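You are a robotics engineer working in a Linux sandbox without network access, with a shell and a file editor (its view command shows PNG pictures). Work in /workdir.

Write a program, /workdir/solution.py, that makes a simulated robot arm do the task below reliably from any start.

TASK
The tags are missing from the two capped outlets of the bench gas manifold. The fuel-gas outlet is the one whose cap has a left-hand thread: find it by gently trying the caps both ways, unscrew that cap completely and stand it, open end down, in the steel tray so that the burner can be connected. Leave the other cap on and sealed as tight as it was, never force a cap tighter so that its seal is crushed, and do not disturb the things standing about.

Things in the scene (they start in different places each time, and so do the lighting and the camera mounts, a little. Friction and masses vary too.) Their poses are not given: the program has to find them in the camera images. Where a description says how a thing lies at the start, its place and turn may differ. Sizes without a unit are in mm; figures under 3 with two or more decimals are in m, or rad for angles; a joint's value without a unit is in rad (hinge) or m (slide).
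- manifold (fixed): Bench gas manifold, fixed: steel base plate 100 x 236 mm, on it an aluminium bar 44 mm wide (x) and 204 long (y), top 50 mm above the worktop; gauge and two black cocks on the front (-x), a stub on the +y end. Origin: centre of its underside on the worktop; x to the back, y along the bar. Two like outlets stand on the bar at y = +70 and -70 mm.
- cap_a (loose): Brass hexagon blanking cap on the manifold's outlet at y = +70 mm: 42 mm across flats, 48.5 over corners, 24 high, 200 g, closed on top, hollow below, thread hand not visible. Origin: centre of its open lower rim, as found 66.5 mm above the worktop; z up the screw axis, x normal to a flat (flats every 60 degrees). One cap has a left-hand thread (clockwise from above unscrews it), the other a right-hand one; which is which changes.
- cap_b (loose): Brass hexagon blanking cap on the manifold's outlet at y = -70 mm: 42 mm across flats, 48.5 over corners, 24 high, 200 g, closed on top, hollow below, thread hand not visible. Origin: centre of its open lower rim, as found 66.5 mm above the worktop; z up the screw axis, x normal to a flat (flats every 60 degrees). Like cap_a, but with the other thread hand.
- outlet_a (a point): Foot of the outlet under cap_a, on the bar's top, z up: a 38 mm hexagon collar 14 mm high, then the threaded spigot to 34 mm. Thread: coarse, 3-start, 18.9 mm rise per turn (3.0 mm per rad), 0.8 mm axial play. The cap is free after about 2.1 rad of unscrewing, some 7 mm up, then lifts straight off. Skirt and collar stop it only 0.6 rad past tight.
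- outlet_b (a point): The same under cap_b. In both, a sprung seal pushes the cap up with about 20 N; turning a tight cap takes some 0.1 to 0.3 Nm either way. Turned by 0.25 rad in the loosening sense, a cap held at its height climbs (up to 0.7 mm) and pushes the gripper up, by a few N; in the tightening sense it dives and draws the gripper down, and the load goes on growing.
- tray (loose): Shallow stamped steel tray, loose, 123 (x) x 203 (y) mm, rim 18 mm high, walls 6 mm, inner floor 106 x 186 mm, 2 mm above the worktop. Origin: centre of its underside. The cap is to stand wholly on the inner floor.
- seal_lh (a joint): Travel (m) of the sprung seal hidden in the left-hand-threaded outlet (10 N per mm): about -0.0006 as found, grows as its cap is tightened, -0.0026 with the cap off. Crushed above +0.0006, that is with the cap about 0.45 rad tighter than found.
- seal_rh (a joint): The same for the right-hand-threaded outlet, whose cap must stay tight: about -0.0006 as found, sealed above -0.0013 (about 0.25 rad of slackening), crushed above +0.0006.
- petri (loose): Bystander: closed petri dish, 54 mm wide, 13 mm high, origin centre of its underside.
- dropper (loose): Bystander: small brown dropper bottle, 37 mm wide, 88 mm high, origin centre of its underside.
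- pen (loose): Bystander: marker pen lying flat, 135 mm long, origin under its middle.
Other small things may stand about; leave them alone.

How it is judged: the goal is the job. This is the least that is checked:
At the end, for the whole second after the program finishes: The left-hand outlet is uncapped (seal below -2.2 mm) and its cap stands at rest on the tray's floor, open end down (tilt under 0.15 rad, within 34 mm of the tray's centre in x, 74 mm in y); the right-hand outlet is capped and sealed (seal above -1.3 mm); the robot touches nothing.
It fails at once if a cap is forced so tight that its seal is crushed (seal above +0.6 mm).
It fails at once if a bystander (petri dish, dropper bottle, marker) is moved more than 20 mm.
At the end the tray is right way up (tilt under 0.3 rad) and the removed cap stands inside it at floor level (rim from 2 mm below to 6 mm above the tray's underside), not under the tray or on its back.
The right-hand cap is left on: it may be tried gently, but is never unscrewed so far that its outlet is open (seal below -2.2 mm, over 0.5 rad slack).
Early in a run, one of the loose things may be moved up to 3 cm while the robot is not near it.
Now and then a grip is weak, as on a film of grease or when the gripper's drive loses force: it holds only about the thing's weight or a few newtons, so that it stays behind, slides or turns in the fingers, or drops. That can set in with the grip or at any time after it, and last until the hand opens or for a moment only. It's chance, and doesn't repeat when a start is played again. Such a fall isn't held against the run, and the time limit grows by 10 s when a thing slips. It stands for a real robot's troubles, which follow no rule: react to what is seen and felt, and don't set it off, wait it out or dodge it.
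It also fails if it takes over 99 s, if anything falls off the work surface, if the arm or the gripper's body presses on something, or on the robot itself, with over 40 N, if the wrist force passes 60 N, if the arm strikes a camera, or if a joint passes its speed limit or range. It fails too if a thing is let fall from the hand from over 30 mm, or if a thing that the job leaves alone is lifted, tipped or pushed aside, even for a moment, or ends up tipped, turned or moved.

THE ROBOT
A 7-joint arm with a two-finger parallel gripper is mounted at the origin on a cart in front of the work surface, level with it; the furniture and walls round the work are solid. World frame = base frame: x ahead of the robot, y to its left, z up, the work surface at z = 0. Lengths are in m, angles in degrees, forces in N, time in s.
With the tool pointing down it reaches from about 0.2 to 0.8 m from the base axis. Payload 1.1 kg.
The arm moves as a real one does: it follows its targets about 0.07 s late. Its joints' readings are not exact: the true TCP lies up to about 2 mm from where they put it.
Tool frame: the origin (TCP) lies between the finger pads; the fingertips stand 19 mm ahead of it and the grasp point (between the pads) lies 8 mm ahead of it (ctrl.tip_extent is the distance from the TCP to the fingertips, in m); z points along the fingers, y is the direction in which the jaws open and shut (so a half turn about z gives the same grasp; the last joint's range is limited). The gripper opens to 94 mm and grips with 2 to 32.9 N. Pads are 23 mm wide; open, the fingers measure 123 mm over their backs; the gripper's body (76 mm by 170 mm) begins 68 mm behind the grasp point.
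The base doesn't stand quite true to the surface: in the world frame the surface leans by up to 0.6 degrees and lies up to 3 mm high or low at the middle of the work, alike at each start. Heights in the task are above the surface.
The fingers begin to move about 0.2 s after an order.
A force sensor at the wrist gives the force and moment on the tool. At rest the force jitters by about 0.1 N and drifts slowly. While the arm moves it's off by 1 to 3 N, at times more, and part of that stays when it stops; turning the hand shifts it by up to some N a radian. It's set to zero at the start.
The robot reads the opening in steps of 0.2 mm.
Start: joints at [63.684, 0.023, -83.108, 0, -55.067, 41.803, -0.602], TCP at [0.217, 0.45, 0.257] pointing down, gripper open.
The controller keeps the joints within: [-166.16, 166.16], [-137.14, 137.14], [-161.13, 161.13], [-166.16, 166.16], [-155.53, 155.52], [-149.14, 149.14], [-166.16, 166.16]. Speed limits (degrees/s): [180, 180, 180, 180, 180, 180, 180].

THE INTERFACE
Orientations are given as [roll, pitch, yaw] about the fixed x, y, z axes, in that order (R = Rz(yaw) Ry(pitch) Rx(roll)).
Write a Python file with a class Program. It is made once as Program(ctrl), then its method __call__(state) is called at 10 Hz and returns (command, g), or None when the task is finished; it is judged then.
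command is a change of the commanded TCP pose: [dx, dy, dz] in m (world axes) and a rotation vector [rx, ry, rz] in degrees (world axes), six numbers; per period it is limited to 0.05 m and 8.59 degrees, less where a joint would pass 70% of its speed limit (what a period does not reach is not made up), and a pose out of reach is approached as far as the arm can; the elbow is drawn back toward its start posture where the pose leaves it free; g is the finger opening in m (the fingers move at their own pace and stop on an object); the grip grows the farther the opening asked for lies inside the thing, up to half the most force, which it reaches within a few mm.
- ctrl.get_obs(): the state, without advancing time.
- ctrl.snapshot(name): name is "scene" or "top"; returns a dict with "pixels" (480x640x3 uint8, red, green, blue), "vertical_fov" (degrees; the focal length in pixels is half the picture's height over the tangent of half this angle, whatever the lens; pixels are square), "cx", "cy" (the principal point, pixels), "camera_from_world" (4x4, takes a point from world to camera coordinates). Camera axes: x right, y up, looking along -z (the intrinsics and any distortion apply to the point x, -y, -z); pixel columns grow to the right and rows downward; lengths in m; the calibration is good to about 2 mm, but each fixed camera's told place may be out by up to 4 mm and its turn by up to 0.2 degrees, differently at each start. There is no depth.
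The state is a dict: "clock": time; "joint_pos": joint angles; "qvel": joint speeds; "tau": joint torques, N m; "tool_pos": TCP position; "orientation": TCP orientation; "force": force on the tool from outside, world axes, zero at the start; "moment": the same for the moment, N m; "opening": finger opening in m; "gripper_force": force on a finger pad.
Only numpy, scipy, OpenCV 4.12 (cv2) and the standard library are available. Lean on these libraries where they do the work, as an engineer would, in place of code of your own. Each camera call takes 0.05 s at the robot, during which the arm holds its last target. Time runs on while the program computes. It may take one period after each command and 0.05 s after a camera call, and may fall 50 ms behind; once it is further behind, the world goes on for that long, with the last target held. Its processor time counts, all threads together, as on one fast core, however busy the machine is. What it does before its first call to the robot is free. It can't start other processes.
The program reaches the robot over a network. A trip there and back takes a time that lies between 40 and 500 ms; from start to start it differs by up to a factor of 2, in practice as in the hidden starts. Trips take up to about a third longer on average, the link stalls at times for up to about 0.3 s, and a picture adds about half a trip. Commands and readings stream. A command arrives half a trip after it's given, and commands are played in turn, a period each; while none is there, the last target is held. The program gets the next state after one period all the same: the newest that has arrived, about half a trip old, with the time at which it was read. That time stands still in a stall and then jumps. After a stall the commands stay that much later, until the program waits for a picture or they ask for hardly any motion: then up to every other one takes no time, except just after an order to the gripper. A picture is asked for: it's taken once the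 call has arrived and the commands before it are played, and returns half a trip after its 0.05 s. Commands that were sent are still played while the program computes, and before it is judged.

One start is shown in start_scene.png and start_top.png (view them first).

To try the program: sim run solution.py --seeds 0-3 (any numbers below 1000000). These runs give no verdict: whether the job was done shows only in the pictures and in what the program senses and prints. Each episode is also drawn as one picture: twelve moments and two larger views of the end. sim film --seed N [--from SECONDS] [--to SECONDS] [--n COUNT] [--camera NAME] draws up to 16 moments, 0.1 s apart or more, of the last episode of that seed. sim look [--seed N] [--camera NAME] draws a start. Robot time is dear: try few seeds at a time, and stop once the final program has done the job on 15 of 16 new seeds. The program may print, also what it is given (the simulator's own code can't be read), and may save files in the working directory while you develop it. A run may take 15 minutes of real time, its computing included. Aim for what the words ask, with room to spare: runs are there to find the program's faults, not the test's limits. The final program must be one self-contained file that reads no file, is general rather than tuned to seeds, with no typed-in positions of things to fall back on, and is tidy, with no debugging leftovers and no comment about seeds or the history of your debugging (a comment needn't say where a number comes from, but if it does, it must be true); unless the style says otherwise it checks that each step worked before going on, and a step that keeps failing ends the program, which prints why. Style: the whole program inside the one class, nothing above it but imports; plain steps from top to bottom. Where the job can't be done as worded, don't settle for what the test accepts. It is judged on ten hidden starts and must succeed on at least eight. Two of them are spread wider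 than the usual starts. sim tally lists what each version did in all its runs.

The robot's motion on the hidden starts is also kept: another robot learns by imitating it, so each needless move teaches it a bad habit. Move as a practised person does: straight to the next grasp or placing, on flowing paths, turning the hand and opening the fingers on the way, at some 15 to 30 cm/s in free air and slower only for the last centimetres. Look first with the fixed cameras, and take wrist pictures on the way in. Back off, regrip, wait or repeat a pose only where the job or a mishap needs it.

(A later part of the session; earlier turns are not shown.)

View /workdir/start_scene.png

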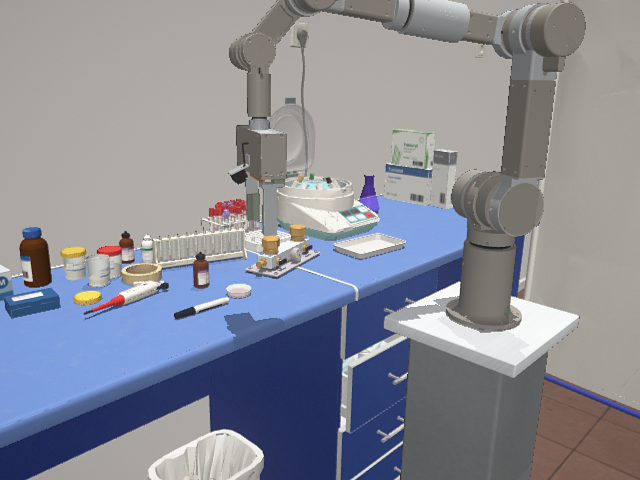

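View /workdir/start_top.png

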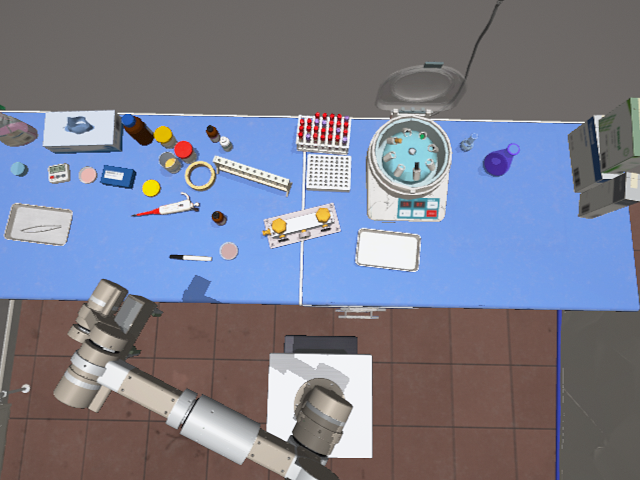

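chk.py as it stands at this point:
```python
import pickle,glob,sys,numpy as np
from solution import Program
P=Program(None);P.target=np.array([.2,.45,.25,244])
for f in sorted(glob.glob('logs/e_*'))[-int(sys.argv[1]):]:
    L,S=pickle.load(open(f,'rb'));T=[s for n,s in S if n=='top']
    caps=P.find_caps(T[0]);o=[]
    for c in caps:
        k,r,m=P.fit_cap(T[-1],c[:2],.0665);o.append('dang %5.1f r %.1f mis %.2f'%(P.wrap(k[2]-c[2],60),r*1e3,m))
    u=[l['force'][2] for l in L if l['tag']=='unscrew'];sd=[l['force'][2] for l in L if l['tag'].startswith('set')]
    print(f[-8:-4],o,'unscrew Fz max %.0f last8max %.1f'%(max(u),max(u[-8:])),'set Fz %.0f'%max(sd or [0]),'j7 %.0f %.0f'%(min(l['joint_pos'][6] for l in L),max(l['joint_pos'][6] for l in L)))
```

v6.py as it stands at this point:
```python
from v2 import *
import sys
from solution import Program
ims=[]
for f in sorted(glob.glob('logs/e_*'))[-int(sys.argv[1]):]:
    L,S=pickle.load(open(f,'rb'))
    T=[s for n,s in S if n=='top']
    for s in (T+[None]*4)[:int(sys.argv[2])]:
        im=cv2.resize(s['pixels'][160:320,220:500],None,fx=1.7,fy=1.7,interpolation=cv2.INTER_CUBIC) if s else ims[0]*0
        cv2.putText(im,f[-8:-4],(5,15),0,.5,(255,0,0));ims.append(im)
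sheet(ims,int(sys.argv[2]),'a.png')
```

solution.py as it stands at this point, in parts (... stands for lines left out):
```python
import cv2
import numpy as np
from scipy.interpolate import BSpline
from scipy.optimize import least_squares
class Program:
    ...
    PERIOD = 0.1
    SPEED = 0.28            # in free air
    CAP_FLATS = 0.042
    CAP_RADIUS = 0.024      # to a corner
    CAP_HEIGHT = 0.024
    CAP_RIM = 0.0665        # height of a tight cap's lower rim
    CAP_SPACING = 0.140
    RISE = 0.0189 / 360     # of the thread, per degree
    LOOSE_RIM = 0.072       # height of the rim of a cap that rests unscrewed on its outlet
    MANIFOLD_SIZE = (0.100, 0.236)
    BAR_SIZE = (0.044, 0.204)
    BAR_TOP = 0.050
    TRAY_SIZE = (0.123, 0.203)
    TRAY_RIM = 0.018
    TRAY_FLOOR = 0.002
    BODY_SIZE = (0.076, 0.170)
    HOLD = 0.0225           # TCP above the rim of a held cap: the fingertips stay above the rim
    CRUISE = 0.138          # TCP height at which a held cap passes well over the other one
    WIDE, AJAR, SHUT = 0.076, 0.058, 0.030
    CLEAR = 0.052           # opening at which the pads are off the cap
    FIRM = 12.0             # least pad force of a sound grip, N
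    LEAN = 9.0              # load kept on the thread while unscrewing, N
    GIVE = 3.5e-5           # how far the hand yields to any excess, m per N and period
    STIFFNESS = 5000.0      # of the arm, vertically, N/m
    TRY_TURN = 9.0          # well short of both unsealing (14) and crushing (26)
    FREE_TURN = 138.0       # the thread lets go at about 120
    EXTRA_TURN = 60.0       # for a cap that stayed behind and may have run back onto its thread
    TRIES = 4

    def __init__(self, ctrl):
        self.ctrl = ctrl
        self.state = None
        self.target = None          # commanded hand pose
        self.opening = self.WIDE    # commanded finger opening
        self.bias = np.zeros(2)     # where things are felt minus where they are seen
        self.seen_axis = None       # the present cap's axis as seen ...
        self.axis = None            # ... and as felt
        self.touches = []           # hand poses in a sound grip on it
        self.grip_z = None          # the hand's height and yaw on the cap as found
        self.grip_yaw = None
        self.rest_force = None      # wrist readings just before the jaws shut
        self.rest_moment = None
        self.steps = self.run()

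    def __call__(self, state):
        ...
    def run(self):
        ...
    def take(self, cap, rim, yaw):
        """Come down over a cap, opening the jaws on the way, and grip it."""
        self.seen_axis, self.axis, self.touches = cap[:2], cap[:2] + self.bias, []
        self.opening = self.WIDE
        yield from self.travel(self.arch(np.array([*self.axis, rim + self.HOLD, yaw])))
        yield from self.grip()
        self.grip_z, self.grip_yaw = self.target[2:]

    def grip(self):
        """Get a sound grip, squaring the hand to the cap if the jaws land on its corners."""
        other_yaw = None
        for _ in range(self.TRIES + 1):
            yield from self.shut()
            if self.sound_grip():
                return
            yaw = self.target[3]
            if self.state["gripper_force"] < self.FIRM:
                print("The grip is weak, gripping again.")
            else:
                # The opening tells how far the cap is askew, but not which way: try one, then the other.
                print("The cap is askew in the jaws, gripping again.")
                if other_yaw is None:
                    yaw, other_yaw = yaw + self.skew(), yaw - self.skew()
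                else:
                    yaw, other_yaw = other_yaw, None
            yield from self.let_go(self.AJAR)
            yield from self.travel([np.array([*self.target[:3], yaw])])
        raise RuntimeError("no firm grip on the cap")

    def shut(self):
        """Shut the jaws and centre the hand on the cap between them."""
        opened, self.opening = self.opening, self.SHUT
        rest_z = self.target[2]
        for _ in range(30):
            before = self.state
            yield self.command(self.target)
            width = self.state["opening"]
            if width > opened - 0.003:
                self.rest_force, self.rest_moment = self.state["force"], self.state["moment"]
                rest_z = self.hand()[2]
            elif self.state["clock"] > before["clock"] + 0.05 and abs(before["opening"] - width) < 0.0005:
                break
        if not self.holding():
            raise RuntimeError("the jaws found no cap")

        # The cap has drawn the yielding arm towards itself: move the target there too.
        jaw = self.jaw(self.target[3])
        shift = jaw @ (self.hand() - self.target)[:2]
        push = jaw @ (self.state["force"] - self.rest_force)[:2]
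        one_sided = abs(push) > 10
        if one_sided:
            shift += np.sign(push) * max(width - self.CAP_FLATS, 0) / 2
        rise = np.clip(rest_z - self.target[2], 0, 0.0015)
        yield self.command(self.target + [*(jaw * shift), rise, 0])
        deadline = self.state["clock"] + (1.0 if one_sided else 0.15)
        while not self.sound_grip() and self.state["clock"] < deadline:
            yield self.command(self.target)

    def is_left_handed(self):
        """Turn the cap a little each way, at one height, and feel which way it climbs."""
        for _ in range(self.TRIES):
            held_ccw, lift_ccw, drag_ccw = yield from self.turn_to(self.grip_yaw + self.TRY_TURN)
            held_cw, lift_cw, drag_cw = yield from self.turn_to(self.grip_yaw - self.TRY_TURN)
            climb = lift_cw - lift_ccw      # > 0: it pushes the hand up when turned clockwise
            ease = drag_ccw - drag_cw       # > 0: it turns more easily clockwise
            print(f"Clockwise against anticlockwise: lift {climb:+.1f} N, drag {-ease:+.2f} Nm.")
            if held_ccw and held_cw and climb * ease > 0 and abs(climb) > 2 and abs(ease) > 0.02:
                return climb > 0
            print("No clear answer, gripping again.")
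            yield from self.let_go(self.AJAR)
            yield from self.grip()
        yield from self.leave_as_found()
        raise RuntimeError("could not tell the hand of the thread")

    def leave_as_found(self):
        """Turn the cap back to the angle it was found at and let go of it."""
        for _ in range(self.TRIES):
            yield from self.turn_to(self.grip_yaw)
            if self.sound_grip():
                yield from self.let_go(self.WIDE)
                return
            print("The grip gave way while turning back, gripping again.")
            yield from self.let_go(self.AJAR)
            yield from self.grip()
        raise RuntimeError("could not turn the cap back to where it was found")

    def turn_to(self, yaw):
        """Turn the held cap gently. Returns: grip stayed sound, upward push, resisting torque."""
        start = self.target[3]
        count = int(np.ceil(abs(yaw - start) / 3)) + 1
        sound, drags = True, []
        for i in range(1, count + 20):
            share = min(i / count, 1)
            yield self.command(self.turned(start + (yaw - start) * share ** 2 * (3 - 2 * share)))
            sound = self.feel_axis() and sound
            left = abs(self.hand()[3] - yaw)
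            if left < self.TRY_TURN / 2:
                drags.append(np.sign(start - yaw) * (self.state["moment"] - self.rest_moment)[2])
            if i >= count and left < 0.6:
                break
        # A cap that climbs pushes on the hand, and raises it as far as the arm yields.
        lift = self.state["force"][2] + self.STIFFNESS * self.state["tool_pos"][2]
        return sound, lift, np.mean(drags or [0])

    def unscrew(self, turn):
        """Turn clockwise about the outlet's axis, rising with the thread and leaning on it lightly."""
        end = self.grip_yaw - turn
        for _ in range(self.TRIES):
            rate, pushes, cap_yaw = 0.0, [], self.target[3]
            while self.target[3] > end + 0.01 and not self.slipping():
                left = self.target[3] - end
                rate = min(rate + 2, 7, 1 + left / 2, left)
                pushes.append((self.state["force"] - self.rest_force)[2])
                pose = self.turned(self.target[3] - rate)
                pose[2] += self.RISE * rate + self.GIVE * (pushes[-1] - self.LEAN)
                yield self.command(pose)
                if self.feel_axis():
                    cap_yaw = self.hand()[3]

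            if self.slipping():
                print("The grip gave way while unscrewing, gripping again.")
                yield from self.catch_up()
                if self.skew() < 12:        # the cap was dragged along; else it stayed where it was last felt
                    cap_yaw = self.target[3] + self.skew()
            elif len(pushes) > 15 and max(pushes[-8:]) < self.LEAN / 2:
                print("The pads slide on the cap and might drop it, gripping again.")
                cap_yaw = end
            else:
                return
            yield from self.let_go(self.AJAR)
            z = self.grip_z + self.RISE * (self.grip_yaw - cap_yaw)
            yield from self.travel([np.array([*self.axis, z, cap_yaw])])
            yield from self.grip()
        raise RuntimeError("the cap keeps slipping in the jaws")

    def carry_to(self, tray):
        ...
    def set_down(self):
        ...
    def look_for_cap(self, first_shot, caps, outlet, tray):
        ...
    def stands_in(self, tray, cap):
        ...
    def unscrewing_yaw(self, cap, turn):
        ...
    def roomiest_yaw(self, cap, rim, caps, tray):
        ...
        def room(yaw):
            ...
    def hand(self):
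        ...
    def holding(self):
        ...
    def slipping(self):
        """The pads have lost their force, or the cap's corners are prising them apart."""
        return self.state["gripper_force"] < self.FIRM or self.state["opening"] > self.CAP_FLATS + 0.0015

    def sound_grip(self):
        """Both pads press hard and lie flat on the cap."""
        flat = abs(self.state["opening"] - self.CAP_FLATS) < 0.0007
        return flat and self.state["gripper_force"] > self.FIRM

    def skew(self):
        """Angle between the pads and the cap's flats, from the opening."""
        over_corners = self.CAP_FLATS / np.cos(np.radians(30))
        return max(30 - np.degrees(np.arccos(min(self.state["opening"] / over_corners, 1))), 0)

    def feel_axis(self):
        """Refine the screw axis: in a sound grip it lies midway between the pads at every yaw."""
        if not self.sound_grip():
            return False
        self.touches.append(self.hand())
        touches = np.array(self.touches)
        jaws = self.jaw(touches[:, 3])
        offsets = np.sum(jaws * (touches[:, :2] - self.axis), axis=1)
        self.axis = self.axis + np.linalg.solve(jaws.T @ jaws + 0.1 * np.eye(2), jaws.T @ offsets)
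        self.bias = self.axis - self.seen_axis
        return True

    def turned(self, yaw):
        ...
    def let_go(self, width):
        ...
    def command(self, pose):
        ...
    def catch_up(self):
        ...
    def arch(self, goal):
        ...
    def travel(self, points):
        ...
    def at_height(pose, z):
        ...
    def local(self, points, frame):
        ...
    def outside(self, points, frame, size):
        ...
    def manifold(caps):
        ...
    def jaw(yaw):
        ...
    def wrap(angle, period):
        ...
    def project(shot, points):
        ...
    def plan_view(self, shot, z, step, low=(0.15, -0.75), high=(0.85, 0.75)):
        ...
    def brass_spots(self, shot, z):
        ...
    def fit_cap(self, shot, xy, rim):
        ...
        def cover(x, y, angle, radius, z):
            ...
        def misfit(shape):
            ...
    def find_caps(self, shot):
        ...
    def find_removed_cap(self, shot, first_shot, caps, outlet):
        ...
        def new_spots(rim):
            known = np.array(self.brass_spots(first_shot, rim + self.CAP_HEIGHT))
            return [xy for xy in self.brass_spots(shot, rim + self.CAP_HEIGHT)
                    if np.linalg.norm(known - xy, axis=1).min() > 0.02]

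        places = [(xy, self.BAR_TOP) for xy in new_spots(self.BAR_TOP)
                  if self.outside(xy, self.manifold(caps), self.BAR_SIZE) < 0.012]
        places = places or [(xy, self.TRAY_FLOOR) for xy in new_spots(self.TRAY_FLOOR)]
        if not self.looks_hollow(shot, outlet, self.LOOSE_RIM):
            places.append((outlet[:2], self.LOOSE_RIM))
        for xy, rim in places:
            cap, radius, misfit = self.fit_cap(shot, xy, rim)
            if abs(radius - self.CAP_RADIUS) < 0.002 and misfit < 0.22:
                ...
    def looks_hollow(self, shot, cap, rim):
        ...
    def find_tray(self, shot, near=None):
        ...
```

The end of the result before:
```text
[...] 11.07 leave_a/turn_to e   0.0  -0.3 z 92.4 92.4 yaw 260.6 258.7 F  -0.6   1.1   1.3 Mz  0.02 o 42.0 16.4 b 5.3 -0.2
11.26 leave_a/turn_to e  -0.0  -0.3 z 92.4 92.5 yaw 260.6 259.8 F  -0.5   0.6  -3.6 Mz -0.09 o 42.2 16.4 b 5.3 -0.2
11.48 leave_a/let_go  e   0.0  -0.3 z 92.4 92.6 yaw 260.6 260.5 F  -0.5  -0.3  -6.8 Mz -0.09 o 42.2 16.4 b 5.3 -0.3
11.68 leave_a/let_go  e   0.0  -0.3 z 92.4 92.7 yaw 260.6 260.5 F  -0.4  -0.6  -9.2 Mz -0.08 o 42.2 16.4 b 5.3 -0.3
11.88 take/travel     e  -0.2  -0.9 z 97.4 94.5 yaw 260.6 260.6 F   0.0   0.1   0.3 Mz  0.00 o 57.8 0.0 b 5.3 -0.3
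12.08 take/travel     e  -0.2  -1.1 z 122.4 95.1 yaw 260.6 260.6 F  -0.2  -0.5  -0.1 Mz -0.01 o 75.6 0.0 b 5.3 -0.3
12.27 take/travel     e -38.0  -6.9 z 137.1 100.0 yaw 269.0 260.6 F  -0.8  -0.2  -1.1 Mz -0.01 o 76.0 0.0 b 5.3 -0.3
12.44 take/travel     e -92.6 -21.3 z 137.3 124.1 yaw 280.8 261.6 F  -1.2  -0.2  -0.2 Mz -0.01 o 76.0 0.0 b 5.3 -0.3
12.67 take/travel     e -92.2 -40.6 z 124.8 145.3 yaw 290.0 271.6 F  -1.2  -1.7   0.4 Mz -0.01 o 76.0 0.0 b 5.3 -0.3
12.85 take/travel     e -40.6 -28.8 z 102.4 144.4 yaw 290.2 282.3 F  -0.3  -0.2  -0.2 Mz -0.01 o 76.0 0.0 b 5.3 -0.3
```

```bash
cd /workdir; python3 - <<'E'
s=open('solution.py').read()
def rep(a,b):
    global s
    assert s.count(a)==1,a
    s=s.replace(a,b)
def between(a,b,t):
    global s
    i=s.index(a);j=s.index(b,i);s=s[:i]+t+s[j:]
between('        yield from self.grip()\n        self.grip_z','    def shut(','''        yield from self.grip()
        # Joint friction stops the arm a little high: do not let the rest of the way load the cap.
        yield self.command(self.target + [0, 0, np.clip(self.rest_z - self.target[2], 0, 0.0015), 0])
        self.grip_z, self.grip_yaw = self.target[2:]

    def grip(self, side=1):
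        """Get a sound grip. If the jaws land on corners, square the hand to the cap, trying `side` first."""
        last_skew = np.inf
        for _ in range(self.TRIES + 1):
            yield from self.shut()
            if self.sound_grip():
                return
            turn = 0
            if self.state["gripper_force"] < self.FIRM:
                print("The grip is weak, gripping again.")
            else:
                print("The cap is askew in the jaws, gripping again.")
                if self.skew() >= last_skew:
                    side = -side
                last_skew = self.skew()
                turn = side * last_skew
            yield from self.let_go(self.AJAR)
            yield from self.travel([self.target + [0, 0, 0, turn]])
        raise RuntimeError("no firm grip on the cap")

''')
rep("        rest_z = self.target[2]\n","")
rep("                rest_z = self.hand()[2]","                self.rest_z = self.hand()[2]")
rep("        rise = np.clip(rest_z - self.target[2], 0, 0.0015)\n","")
rep("[*(jaw * shift), rise, 0]","[*(jaw * shift), 0, 0]")
rep("        self.rest_force = None      # wrist readings just before the jaws shut\n","        self.rest_z = None          # the hand's height and the wrist's load just before the jaws shut\n        self.rest_force = None\n")
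rep('''turning back, gripping again.")
            yield from self.let_go(self.AJAR)
            yield from self.grip()''','''turning back, gripping again.")
            yield from self.let_go(self.AJAR)
            yield from self.grip(side=-1)''')
rep("            sound = self.feel_axis() and sound\n","            self.feel_axis()\n            held = held and not self.slipping()\n")
rep("sound, drags = True, []","held, drags = True, []")
rep("return sound, lift","return held, lift")
rep("Returns: grip stayed sound,","Returns: whether the grip held,")
rep("self.CAP_FLATS) < 0.0007","self.CAP_FLATS) < 0.0003")
rep("> self.CAP_FLATS + 0.0015","> self.CAP_FLATS + 0.001")
between('''        """Angle between the pads''','    def feel_axis','''        """Angle between the pads and the flats of a cap held by its corners, from the opening."""
        over_corners = self.CAP_FLATS / np.cos(np.radians(30))
        width = self.state["opening"] + self.CORNER_DENT
        return 30 - np.degrees(np.arccos(min(width / over_corners, 1)))

''')
rep("if self.skew() < 12: ","if self.skew() < 15: ")
rep("                cap_yaw = end\n","                cap_yaw = self.grip_yaw - self.THREAD_TURN\n")
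rep("    FREE_TURN = 138.0       # the thread lets go at about 120\n    EXTRA_TURN = 60.0 ","    THREAD_TURN = 122.0     # where the thread ends; a cap let go beyond it slides back to here\n    FREE_TURN = 138.0\n    EXTRA_TURN = 45.0 ")
rep("    FIRM =","    CORNER_DENT = 0.0013    # how far the cap's corners sink into the two pads\n    FIRM =")
open('solution.py','w').write(s)
E
rm -rf ticket/*; (cat solution.py wrap.txt; echo "WHEN=[('unscrew',6,12,.047),('lean',0),('leave',1,9,.0455),('is_left',8,12,.045)]"; cat inj.txt) > devi.py; sim run devi.py --seeds 1-4; python3 chk.py 4
```

```text
seed 1: ran (29.07 s, 0.26 s of it while the program computed)
  peaks (forces smoothed over 0.04 s; joint_speed as a share of its limit): {'wrist_N': 15.42, 'joint_speed': 0.46}
  printed:
    inject ('unscrew', 6, 12, 0.047)
    tray 0.0 [ 0.522 -0.382 15.   ]
    Clockwise against anticlockwise: lift -6.6 N, drag +0.10 Nm.
    Clockwise against anticlockwise: lift +11.7 N, drag -0.16 Nm.
    The grip gave way while unscrewing, gripping again.
    The cap is askew in the jaws, gripping again.
    The cap is askew in the jaws, gripping again.
    The cap is askew in the jaws, gripping again.
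    tray 22.0167 [ 0.544 -0.392 15.   ]
    tray 27.325 [ 0.544 -0.392 15.   ]
    Done: the left-hand cap stands in the tray.
    /workdir/logs/e_179921853158.pkl bias [ 3.59515568 -2.25931326]
seed 2: ran (24.37 s, 0.4 s of it while the program computed)
  peaks (forces smoothed over 0.04 s; joint_speed as a share of its limit): {'wrist_N': 17.75, 'joint_speed': 0.49}
  printed:
    inject ('leave', 1, 9, 0.0455)
    tray 0.0 [ 0.394 -0.37  -5.   ]
    Clockwise against anticlockwise: lift -8.9 N, drag +0.15 Nm.
    The grip gave way while turning back, gripping again.
    The cap is askew in the jaws, gripping again.
    Clockwise against anticlockwise: lift +12.2 N, drag -0.14 Nm.
    tray 17.125 [ 0.408 -0.36  -5.   ]
    tray 22.4583 [ 0.41  -0.362 -5.   ]
    Done: the left-hand cap stands in the tray.
    /workdir/logs/e_179921850291.pkl bias [-1.73641426 -0.68644547]
seed 3: ran (21.21 s, 0.26 s of it while the program computed)
  peaks (forces smoothed over 0.04 s; joint_speed as a share of its limit): {'wrist_N': 20.19, 'joint_speed': 0.48}
  printed:
    inject ('lean', 0)
    tray 0.0 [ 0.414 -0.282 10.   ]
    Clockwise against anticlockwise: lift -7.4 N, drag +0.19 Nm.
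    Clockwise against anticlockwise: lift +8.8 N, drag -0.15 Nm.
    The pads slide on the cap and might drop it, gripping again.
    tray 14.5333 [ 0.436 -0.288 10.   ]
    tray 19.4333 [ 0.436 -0.288 10.   ]
    Done: the left-hand cap stands in the tray.
    /workdir/logs/e_179921849511.pkl bias [1.47117189 2.89053805]
seed 4: ran (26.57 s, 0.26 s of it while the program computed)
  peaks (forces smoothed over 0.04 s; joint_speed as a share of its limit): {'wrist_N': 11.99, 'joint_speed': 0.47}
  printed:
    inject ('is_left', 8, 12, 0.045)
    tray 0.0 [ 0.458 -0.382  0.   ]
    Clockwise against anticlockwise: lift +11.2 N, drag +0.07 Nm.
    No clear answer, gripping again.
    The grip is weak, gripping again.
    The cap is askew in the jaws, gripping again.
    Clockwise against anticlockwise: lift -16.1 N, drag +0.20 Nm.
    Clockwise against anticlockwise: lift +6.7 N, drag -0.14 Nm.
    tray 19.5917 [ 0.476 -0.392  0.   ]
    tray 24.7917 [ 0.474 -0.39   0.   ]
    Done: the left-hand cap stands in the tray.
    /workdir/logs/e_179921852335.pkl bias [6.28078118 0.12395108]
seed 1 drawn, picture: /workdir/pics/film_42_1.png
seed 2 drawn, picture: /workdir/pics/film_42_2.png
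seed 3 drawn, picture: /workdir/pics/film_42_3.png
seed 4 drawn, picture: /workdir/pics/film_42_4.png
4 run
9511 ['dang  -0.4 r 23.4 mis 0.11', 'dang  -9.2 r 19.9 mis 0.20'] unscrew Fz max 21 last8max 17.4 set Fz 12 j7 -88 59
0291 ['dang   0.8 r 23.9 mis 0.20', 'dang -10.9 r 20.7 mis 0.21'] unscrew Fz max 18 last8max 11.5 set Fz 14 j7 -113 34
2335 ['dang  -3.0 r 23.6 mis 0.14', 'dang -12.1 r 19.8 mis 0.20'] unscrew Fz max 10 last8max 9.3 set Fz 11 j7 -122 25
3158 ['dang   0.7 r 23.7 mis 0.06', 'dang -11.8 r 21.8 mis 0.20'] unscrew Fz max 12 last8max 12.4 set Fz 5 j7 -112 35
```

```bash
cd /workdir; rm -rf ticket/*; (cat solution.py wrap.txt; echo "WHEN=[('bias',(.008,0)),('bias',(0,.008)),('bias',(-.006,-.006))]"; cat inj.txt) > devi.py; sim run devi.py --seeds 5-7; python3 chk.py 3;  rm -rf ticket/*; (cat solution.py wrap.txt; echo "WHEN=[('carry',7,2,.048),('carry',8,2,.048)]"; cat inj.txt) > devi.py; sim run devi.py --seeds 1-2; python3 v6.py 2 4
```

View /workdir/a.png

```text
seed 5: ran (14.31 s, 0.28 s of it while the program computed)
  peaks (forces smoothed over 0.04 s; joint_speed as a share of its limit): {'wrist_N': 19.6, 'joint_speed': 0.5}
  printed:
    inject ('bias', (0.008, 0))
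    tray 0.0 [ 0.454 -0.294  5.   ]
    Clockwise against anticlockwise: lift +8.7 N, drag -0.12 Nm.
    tray 7.4583 [ 0.428 -0.28   5.   ]
    tray 12.6083 [ 0.428 -0.28   5.   ]
    Done: the left-hand cap stands in the tray.
    /workdir/logs/e_179921864311.pkl bias [4.71393258 1.33239108]
seed 6: ran (15.17 s, 0.2 s of it while the program computed)
  peaks (forces smoothed over 0.04 s; joint_speed as a share of its limit): {'wrist_N': 18.25, 'joint_speed': 0.51}
  printed:
    inject ('bias', (-0.006, -0.006))
    tray 0.0 [ 0.43  -0.322  5.   ]
    Clockwise against anticlockwise: lift +9.0 N, drag -0.15 Nm.
    tray 7.8 [ 0.452 -0.324  5.   ]
    tray 13.3667 [ 0.452 -0.324  5.   ]
    Done: the left-hand cap stands in the tray.
    /workdir/logs/e_179921864391.pkl bias [-0.81004605  0.13069691]
seed 7: ran (18.95 s, 0.27 s of it while the program computed)
  peaks (forces smoothed over 0.04 s; joint_speed as a share of its limit): {'wrist_N': 24.33, 'joint_speed': 0.47}
  printed:
    inject ('bias', (0, 0.008))
    tray 0.0 [  0.418  -0.286 -15.   ]
    Clockwise against anticlockwise: lift -7.1 N, drag +0.16 Nm.
    Clockwise against anticlockwise: lift +6.7 N, drag -0.14 Nm.
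    tray 12.2667 [  0.404  -0.292 -15.   ]
    tray 17.2667 [  0.404  -0.292 -15.   ]
    Done: the left-hand cap stands in the tray.
    /workdir/logs/e_179921867180.pkl bias [0.2334509  1.78622094]
seed 5 drawn, picture: /workdir/pics/film_45_5.png
seed 6 drawn, picture: /workdir/pics/film_45_6.png
seed 7 drawn, picture: /workdir/pics/film_45_7.png
3 run
4311 ['dang  17.5 r 21.5 mis 0.23', 'dang  -0.1 r 24.2 mis 0.11'] unscrew Fz max 21 last8max 12.3 set Fz 12 j7 -39 107
4391 ['dang  17.1 r 21.5 mis 0.25', 'dang  -0.0 r 23.3 mis 0.07'] unscrew Fz max 16 last8max 16.5 set Fz 14 j7 -51 98
7180 ['dang   1.5 r 23.9 mis 0.09', 'dang -10.8 r 19.9 mis 0.21'] unscrew Fz max 12 last8max 12.0 set Fz 10 j7 -82 64
seed 1: ran (24.36 s, 0.32 s of it while the program computed)
  peaks (forces smoothed over 0.04 s; joint_speed as a share of its limit): {'wrist_N': 15.62, 'joint_speed': 0.46}
  printed:
    inject ('carry', 8, 2, 0.048)
    tray 0.0 [ 0.522 -0.382 15.   ]
    Clockwise against anticlockwise: lift -6.6 N, drag +0.09 Nm.
    Clockwise against anticlockwise: lift +7.0 N, drag -0.11 Nm.
    tray 12.7083 [ 0.544 -0.392 15.   ]
    The cap has slipped out of the jaws.
    tray 15.2083 [ 0.544 -0.392 15.   ]
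    The cap is not in the tray, fetching it.
    tray 22.6167 [ 0.544 -0.392 15.   ]
    Done: the left-hand cap stands in the tray.
    /workdir/logs/e_179921881407.pkl bias [ 4.0022415  -2.54080085]
seed 2: ran (25.41 s, 0.32 s of it while the program computed)
  peaks (forces smoothed over 0.04 s; joint_speed as a share of its limit): {'wrist_N': 15.9, 'joint_speed': 0.49}
  printed:
    inject ('carry', 7, 2, 0.048)
    tray 0.0 [ 0.394 -0.37  -5.   ]
    Clockwise against anticlockwise: lift -9.1 N, drag +0.11 Nm.
    Clockwise against anticlockwise: lift +9.5 N, drag -0.18 Nm.
    tray 13.3583 [ 0.408 -0.36  -5.   ]
    The cap has slipped out of the jaws.
    tray 16.0083 [ 0.41  -0.362 -5.   ]
    The cap is not in the tray, fetching it.
    tray 23.5833 [ 0.408 -0.36  -5.   ]
    Done: the left-hand cap stands in the tray.
    /workdir/logs/e_179921883221.pkl bias [-1.7319286  -0.88300447]
seed 1 drawn, picture: /workdir/pics/film_47_1.png
seed 2 drawn, picture: /workdir/pics/film_47_2.png
2 run
```

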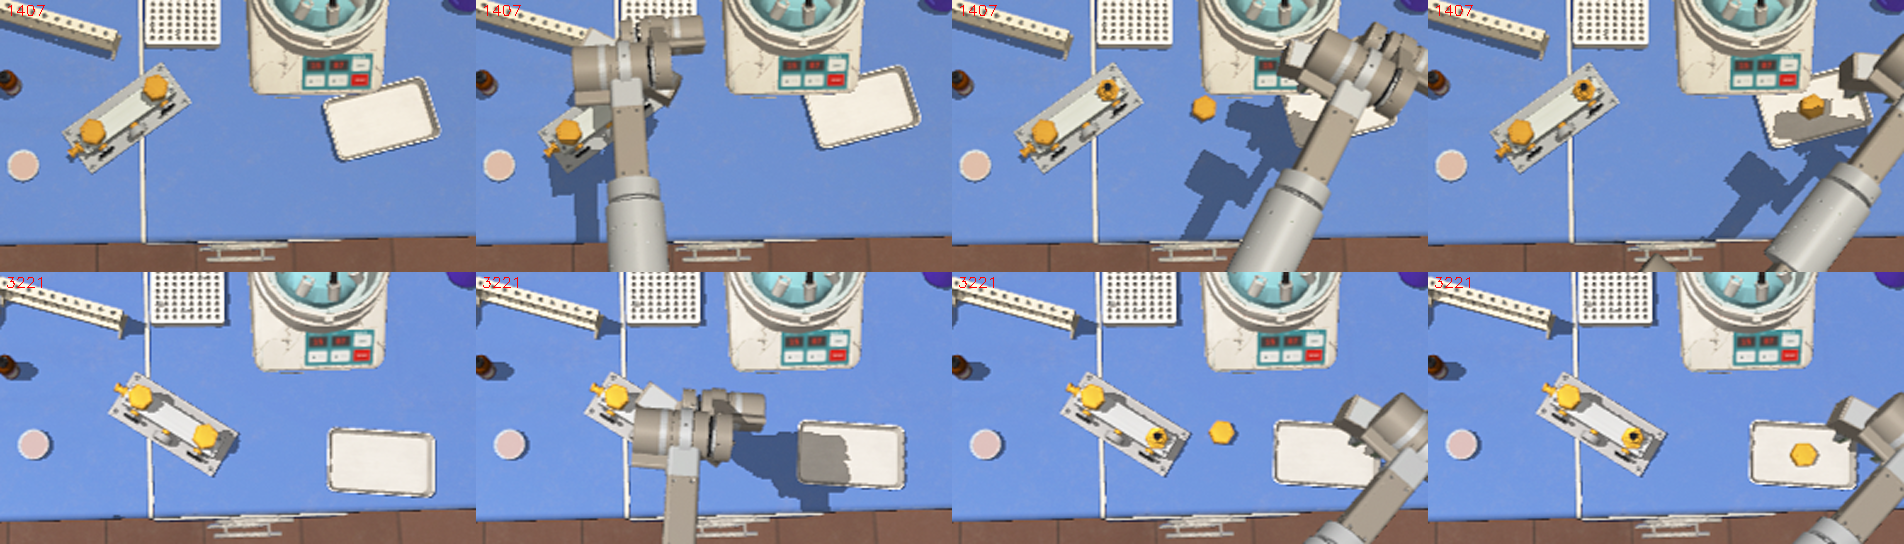

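```bash
cd /workdir; sed -i 's/misfit < 0.22/misfit < 0.3/' solution.py; sed -n 1,345p solution.py; python3 -m pyflakes solution.py; awk 'length>120' solution.py
```

```text
import cv2
import numpy as np
from scipy.interpolate import BSpline
from scipy.optimize import least_squares


class Program:
    """Finds the left-hand cap by feel, unscrews it and stands it in the tray.

    A hand pose is [x, y, z, yaw] with the fingers pointing down; a cap is
    [x, y, direction of a flat's normal]. Metres and degrees throughout.
    Every step that moves the robot is a generator of 10 Hz commands.
    """

    PERIOD = 0.1
    SPEED = 0.28            # in free air
    CAP_FLATS = 0.042
    CAP_RADIUS = 0.024      # to a corner
    CAP_HEIGHT = 0.024
    CAP_RIM = 0.0665        # height of a tight cap's lower rim
    CAP_SPACING = 0.140
    RISE = 0.0189 / 360     # of the thread, per degree
    LOOSE_RIM = 0.072       # height of the rim of a cap that rests unscrewed on its outlet
    MANIFOLD_SIZE = (0.100, 0.236)
    BAR_SIZE = (0.044, 0.204)
    BAR_TOP = 0.050
    TRAY_SIZE = (0.123, 0.203)
    TRAY_RIM = 0.018
    TRAY_FLOOR = 0.002
    BODY_SIZE = (0.076, 0.170)
    HOLD = 0.0225           # TCP above the rim of a held cap: the fingertips stay above the rim
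    CRUISE = 0.138          # TCP height at which a held cap passes well over the other one
    WIDE, AJAR, SHUT = 0.076, 0.058, 0.030
    CLEAR = 0.052           # opening at which the pads are off the cap
    CORNER_DENT = 0.0013    # how far the cap's corners sink into the two pads
    FIRM = 12.0             # least pad force of a sound grip, N
    LEAN = 9.0              # load kept on the thread while unscrewing, N
    GIVE = 3.5e-5           # how far the hand yields to any excess, m per N and period
    STIFFNESS = 5000.0      # of the arm, vertically, N/m
    TRY_TURN = 9.0          # well short of both unsealing (14) and crushing (26)
    THREAD_TURN = 122.0     # where the thread ends; a cap let go beyond it slides back to here
    FREE_TURN = 138.0
    EXTRA_TURN = 45.0       # for a cap that stayed behind and may have run back onto its thread
    TRIES = 4

    def __init__(self, ctrl):
        self.ctrl = ctrl
        self.state = None
        self.target = None          # commanded hand pose
        self.opening = self.WIDE    # commanded finger opening
        self.bias = np.zeros(2)     # where things are felt minus where they are seen
        self.seen_axis = None       # the present cap's axis as seen ...
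        self.axis = None            # ... and as felt
        self.touches = []           # hand poses in a sound grip on it
        self.grip_z = None          # the hand's height and yaw on the cap as found
        self.grip_yaw = None
        self.rest_z = None          # the hand's height and the wrist's load just before the jaws shut
        self.rest_force = None
        self.rest_moment = None
        self.steps = self.run()

    def __call__(self, state):
        self.state = state
        try:
            return next(self.steps, None)
        except RuntimeError as reason:
            print("Stopped:", reason)
            return None

    # ---------------------------------------------------------------- the job

    def run(self):
        # Look.
        self.target = np.array([*self.state["tool_pos"], self.state["orientation"][2] % 360])
        first_shot = self.ctrl.snapshot("top")
        caps = self.find_caps(first_shot)
        tray = self.find_tray(first_shot)

        # Try the caps in turn until one answers like a left-hand thread.
        for cap in caps:
            yield from self.take(cap, self.CAP_RIM, self.unscrewing_yaw(cap, self.FREE_TURN))
            if (yield from self.is_left_handed()):
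                break
            yield from self.leave_as_found()
        else:
            raise RuntimeError("both caps felt right-handed")
        outlet = cap

        # Unscrew it, and see where the tray lies by now.
        yield from self.unscrew(self.FREE_TURN)
        tray = self.find_tray(self.ctrl.snapshot("top"), near=tray)

        # Stand it in the tray and check; fetch it again if it was lost on the way.
        for _ in range(self.TRIES):
            held = yield from self.carry_to(tray)
            if held:
                held = yield from self.set_down()
            shot, cap, rim = yield from self.look_for_cap(first_shot, caps, outlet, tray)
            if not held and self.looks_hollow(shot, cap, rim):
                raise RuntimeError("the cap fell and no longer stands open end down")
            tray = self.find_tray(shot, near=tray)
            if self.stands_in(tray, cap):
                print("Done: the left-hand cap stands in the tray.")
                return
            print("The cap is not in the tray, fetching it.")
            if rim == self.LOOSE_RIM:
                yield from self.take(cap, rim, self.unscrewing_yaw(cap, self.EXTRA_TURN))
                yield from self.unscrew(self.EXTRA_TURN)
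            else:
                yield from self.take(cap, rim, self.roomiest_yaw(cap, rim, caps, tray))
        raise RuntimeError("the cap keeps getting lost on the way to the tray")

    def take(self, cap, rim, yaw):
        """Come down over a cap, opening the jaws on the way, and grip it."""
        self.seen_axis, self.axis, self.touches = cap[:2], cap[:2] + self.bias, []
        self.opening = self.WIDE
        yield from self.travel(self.arch(np.array([*self.axis, rim + self.HOLD, yaw])))
        yield from self.grip()
        # Joint friction stops the arm a little high: do not let the rest of the way load the cap.
        yield self.command(self.target + [0, 0, np.clip(self.rest_z - self.target[2], 0, 0.0015), 0])
        self.grip_z, self.grip_yaw = self.target[2:]

    def grip(self, side=1):
        """Get a sound grip. If the jaws land on corners, square the hand to the cap, trying `side` first."""
        last_skew = np.inf
        for _ in range(self.TRIES + 1):
            yield from self.shut()
            if self.sound_grip():
                return
            turn = 0
            if self.state["gripper_force"] < self.FIRM:
                print("The grip is weak, gripping again.")
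            else:
                print("The cap is askew in the jaws, gripping again.")
                if self.skew() >= last_skew:
                    side = -side
                last_skew = self.skew()
                turn = side * last_skew
            yield from self.let_go(self.AJAR)
            yield from self.travel([self.target + [0, 0, 0, turn]])
        raise RuntimeError("no firm grip on the cap")

    def shut(self):
        """Shut the jaws and centre the hand on the cap between them."""
        opened, self.opening = self.opening, self.SHUT
        for _ in range(30):
            before = self.state
            yield self.command(self.target)
            width = self.state["opening"]
            if width > opened - 0.003:
                self.rest_force, self.rest_moment = self.state["force"], self.state["moment"]
                self.rest_z = self.hand()[2]
            elif self.state["clock"] > before["clock"] + 0.05 and abs(before["opening"] - width) < 0.0005:
                break
        if not self.holding():
            raise RuntimeError("the jaws found no cap")

        # The cap has drawn the yielding arm towards itself: move the target there too.
        jaw = self.jaw(self.target[3])
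        shift = jaw @ (self.hand() - self.target)[:2]
        push = jaw @ (self.state["force"] - self.rest_force)[:2]
        one_sided = abs(push) > 10
        if one_sided:
            shift += np.sign(push) * max(width - self.CAP_FLATS, 0) / 2
        yield self.command(self.target + [*(jaw * shift), 0, 0])
        deadline = self.state["clock"] + (1.0 if one_sided else 0.15)
        while not self.sound_grip() and self.state["clock"] < deadline:
            yield self.command(self.target)

    def is_left_handed(self):
        """Turn the cap a little each way, at one height, and feel which way it climbs."""
        for _ in range(self.TRIES):
            held_ccw, lift_ccw, drag_ccw = yield from self.turn_to(self.grip_yaw + self.TRY_TURN)
            held_cw, lift_cw, drag_cw = yield from self.turn_to(self.grip_yaw - self.TRY_TURN)
            climb = lift_cw - lift_ccw      # > 0: it pushes the hand up when turned clockwise
            ease = drag_ccw - drag_cw       # > 0: it turns more easily clockwise
            print(f"Clockwise against anticlockwise: lift {climb:+.1f} N, drag {-ease:+.2f} Nm.")
            if held_ccw and held_cw and climb * ease > 0 and abs(climb) > 2 and abs(ease) > 0.02:
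                return climb > 0
            print("No clear answer, gripping again.")
            yield from self.let_go(self.AJAR)
            yield from self.grip()
        yield from self.leave_as_found()
        raise RuntimeError("could not tell the hand of the thread")

    def leave_as_found(self):
        """Turn the cap back to the angle it was found at and let go of it."""
        for _ in range(self.TRIES):
            yield from self.turn_to(self.grip_yaw)
            if self.sound_grip():
                yield from self.let_go(self.WIDE)
                return
            print("The grip gave way while turning back, gripping again.")
            yield from self.let_go(self.AJAR)
            yield from self.grip(side=-1)
        raise RuntimeError("could not turn the cap back to where it was found")

    def turn_to(self, yaw):
        """Turn the held cap gently. Returns: whether the grip held, upward push, resisting torque."""
        start = self.target[3]
        count = int(np.ceil(abs(yaw - start) / 3)) + 1
        held, drags = True, []
        for i in range(1, count + 20):
            share = min(i / count, 1)
            yield self.command(self.turned(start + (yaw - start) * share ** 2 * (3 - 2 * share)))
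            self.feel_axis()
            held = held and not self.slipping()
            left = abs(self.hand()[3] - yaw)
            if left < self.TRY_TURN / 2:
                drags.append(np.sign(start - yaw) * (self.state["moment"] - self.rest_moment)[2])
            if i >= count and left < 0.6:
                break
        # A cap that climbs pushes on the hand, and raises it as far as the arm yields.
        lift = self.state["force"][2] + self.STIFFNESS * self.state["tool_pos"][2]
        return held, lift, np.mean(drags or [0])

    def unscrew(self, turn):
        """Turn clockwise about the outlet's axis, rising with the thread and leaning on it lightly."""
        end = self.grip_yaw - turn
        for _ in range(self.TRIES):
            rate, pushes, cap_yaw = 0.0, [], self.target[3]
            while self.target[3] > end + 0.01 and not self.slipping():
                left = self.target[3] - end
                rate = min(rate + 2, 7, 1 + left / 2, left)
                pushes.append((self.state["force"] - self.rest_force)[2])
                pose = self.turned(self.target[3] - rate)
                pose[2] += self.RISE * rate + self.GIVE * (pushes[-1] - self.LEAN)
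                yield self.command(pose)
                if self.feel_axis():
                    cap_yaw = self.hand()[3]

            if self.slipping():
                print("The grip gave way while unscrewing, gripping again.")
                yield from self.catch_up()
                if self.skew() < 15:        # the cap was dragged along; else it stayed where it was last felt
                    cap_yaw = self.target[3] + self.skew()
            elif len(pushes) > 15 and max(pushes[-8:]) < self.LEAN / 2:
                print("The pads slide on the cap and might drop it, gripping again.")
                cap_yaw = self.grip_yaw - self.THREAD_TURN
            else:
                return
            yield from self.let_go(self.AJAR)
            z = self.grip_z + self.RISE * (self.grip_yaw - cap_yaw)
            yield from self.travel([np.array([*self.axis, z, cap_yaw])])
            yield from self.grip()
        raise RuntimeError("the cap keeps slipping in the jaws")

    def carry_to(self, tray):
        """Lift the cap straight up and bring it to just above the tray's middle. False if it is lost."""
        along = 180 + self.wrap(tray[2], 180)
        yaw = np.clip(self.target[3], along - 25, along + 25)       # jaws roughly along the tray
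        goal = np.array([*(tray[:2] + self.bias), self.TRAY_FLOOR + self.HOLD + 0.002, yaw])
        for command in self.travel(self.arch(goal)):
            yield command
            if not self.holding():
                print("The cap has slipped out of the jaws.")
                return False
        return True

    def set_down(self):
        """Lower the cap until the tray is felt to bear it, and let go. False if it was lost before."""
        expected = self.TRAY_FLOOR + self.HOLD
        lowest = expected - 0.008
        for _ in range(30):
            z = self.hand()[2]
            borne = (self.state["force"] - self.rest_force)[2] > 1.5 and z < expected + 0.006
            if borne or z < lowest + 0.001 or not self.holding():
                break
            yield self.command(self.at_height(self.target, max(self.target[2] - 0.0007, lowest)))
        held = self.holding()
        self.opening = self.AJAR
        yield self.command(self.at_height(self.target, min(z, self.target[2] + 0.004)))
        yield from self.let_go(self.AJAR)
        return held

    def look_for_cap(self, first_shot, caps, outlet, tray):
        """Draw the hand out of the top camera's view. Returns the picture, the removed cap and its rim's height."""
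        aside = np.array([0, np.sign(tray[1] - outlet[1]) * 0.07, 0, 0])
        for _ in range(3):
            yield from self.travel(self.arch(self.at_height(self.target + aside, self.CRUISE)))
            shot = self.ctrl.snapshot("top")
            found = self.find_removed_cap(shot, first_shot, caps, outlet)
            if found:
                return (shot, *found)
        raise RuntimeError("the removed cap is nowhere to be seen standing on end")

    def stands_in(self, tray, cap):
        """The cap is wholly on the tray's inner floor."""
        return bool(np.all(abs(self.local(cap[:2], tray)) < [0.027, 0.067]))

    def unscrewing_yaw(self, cap, turn):
        """The yaw square to the cap's flats that needs least turning and leaves the wrist room for the turn."""
        neutral = 180 + np.degrees(np.arctan2(cap[1], cap[0]))
        yaw = np.clip(self.target[3], neutral - 100 + turn, neutral + 100)
        return yaw + self.wrap(cap[2] + 90 - yaw, 60)

    def roomiest_yaw(self, cap, rim, caps, tray):
        """The yaw square to a fallen cap's flats that keeps the hand clearest of manifold and tray."""
        outlets = np.array(caps)[:, :2]

        def room(yaw):
            fingers = cap[:2] + np.outer([-1, 1], self.jaw(yaw)) * (self.WIDE / 2 + 0.007)
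            gaps = [np.linalg.norm(fingers[:, None] - outlets, axis=-1).min() - 0.025]
            if rim < self.BAR_TOP:
                gaps += [self.outside(fingers, self.manifold(caps), self.MANIFOLD_SIZE).min(),
                         abs(self.outside(fingers, tray, self.TRAY_SIZE)).min(),
                         self.outside(outlets, [*cap[:2], yaw], self.BODY_SIZE).min() - 0.015]
            return min(*gaps, 0.025)

        nearest = self.unscrewing_yaw(cap, 0)
        inward = 60 * np.sign(180 - nearest + np.degrees(np.arctan2(cap[1], cap[0])))
        yaw = max((nearest, nearest + inward, nearest + 2 * inward), key=room)
        if room(yaw) < 0.012:
            raise RuntimeError("there is no room for the fingers round the fallen cap")
        return yaw

    # ---------------------------------------------------------- feel and grip

    def hand(self):
        """Measured hand pose."""
        yaw = self.target[3] + self.wrap(self.state["orientation"][2] - self.target[3], 360)
        return np.array([*self.state["tool_pos"], yaw])

    def holding(self):
        return self.state["opening"] > self.CAP_FLATS - 0.005

    def slipping(self):
        """The pads have lost their force, or the cap's corners are prising them apart."""
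        return self.state["gripper_force"] < self.FIRM or self.state["opening"] > self.CAP_FLATS + 0.001

    def sound_grip(self):
        """Both pads press hard and lie flat on the cap."""
        flat = abs(self.state["opening"] - self.CAP_FLATS) < 0.0003
        return flat and self.state["gripper_force"] > self.FIRM

    def skew(self):
        """Angle between the pads and the flats of a cap held by its corners, from the opening."""
        over_corners = self.CAP_FLATS / np.cos(np.radians(30))
        width = self.state["opening"] + self.CORNER_DENT
        return 30 - np.degrees(np.arccos(min(width / over_corners, 1)))

    def feel_axis(self):
        """Refine the screw axis: in a sound grip it lies midway between the pads at every yaw."""
        if not self.sound_grip():
            return False
```

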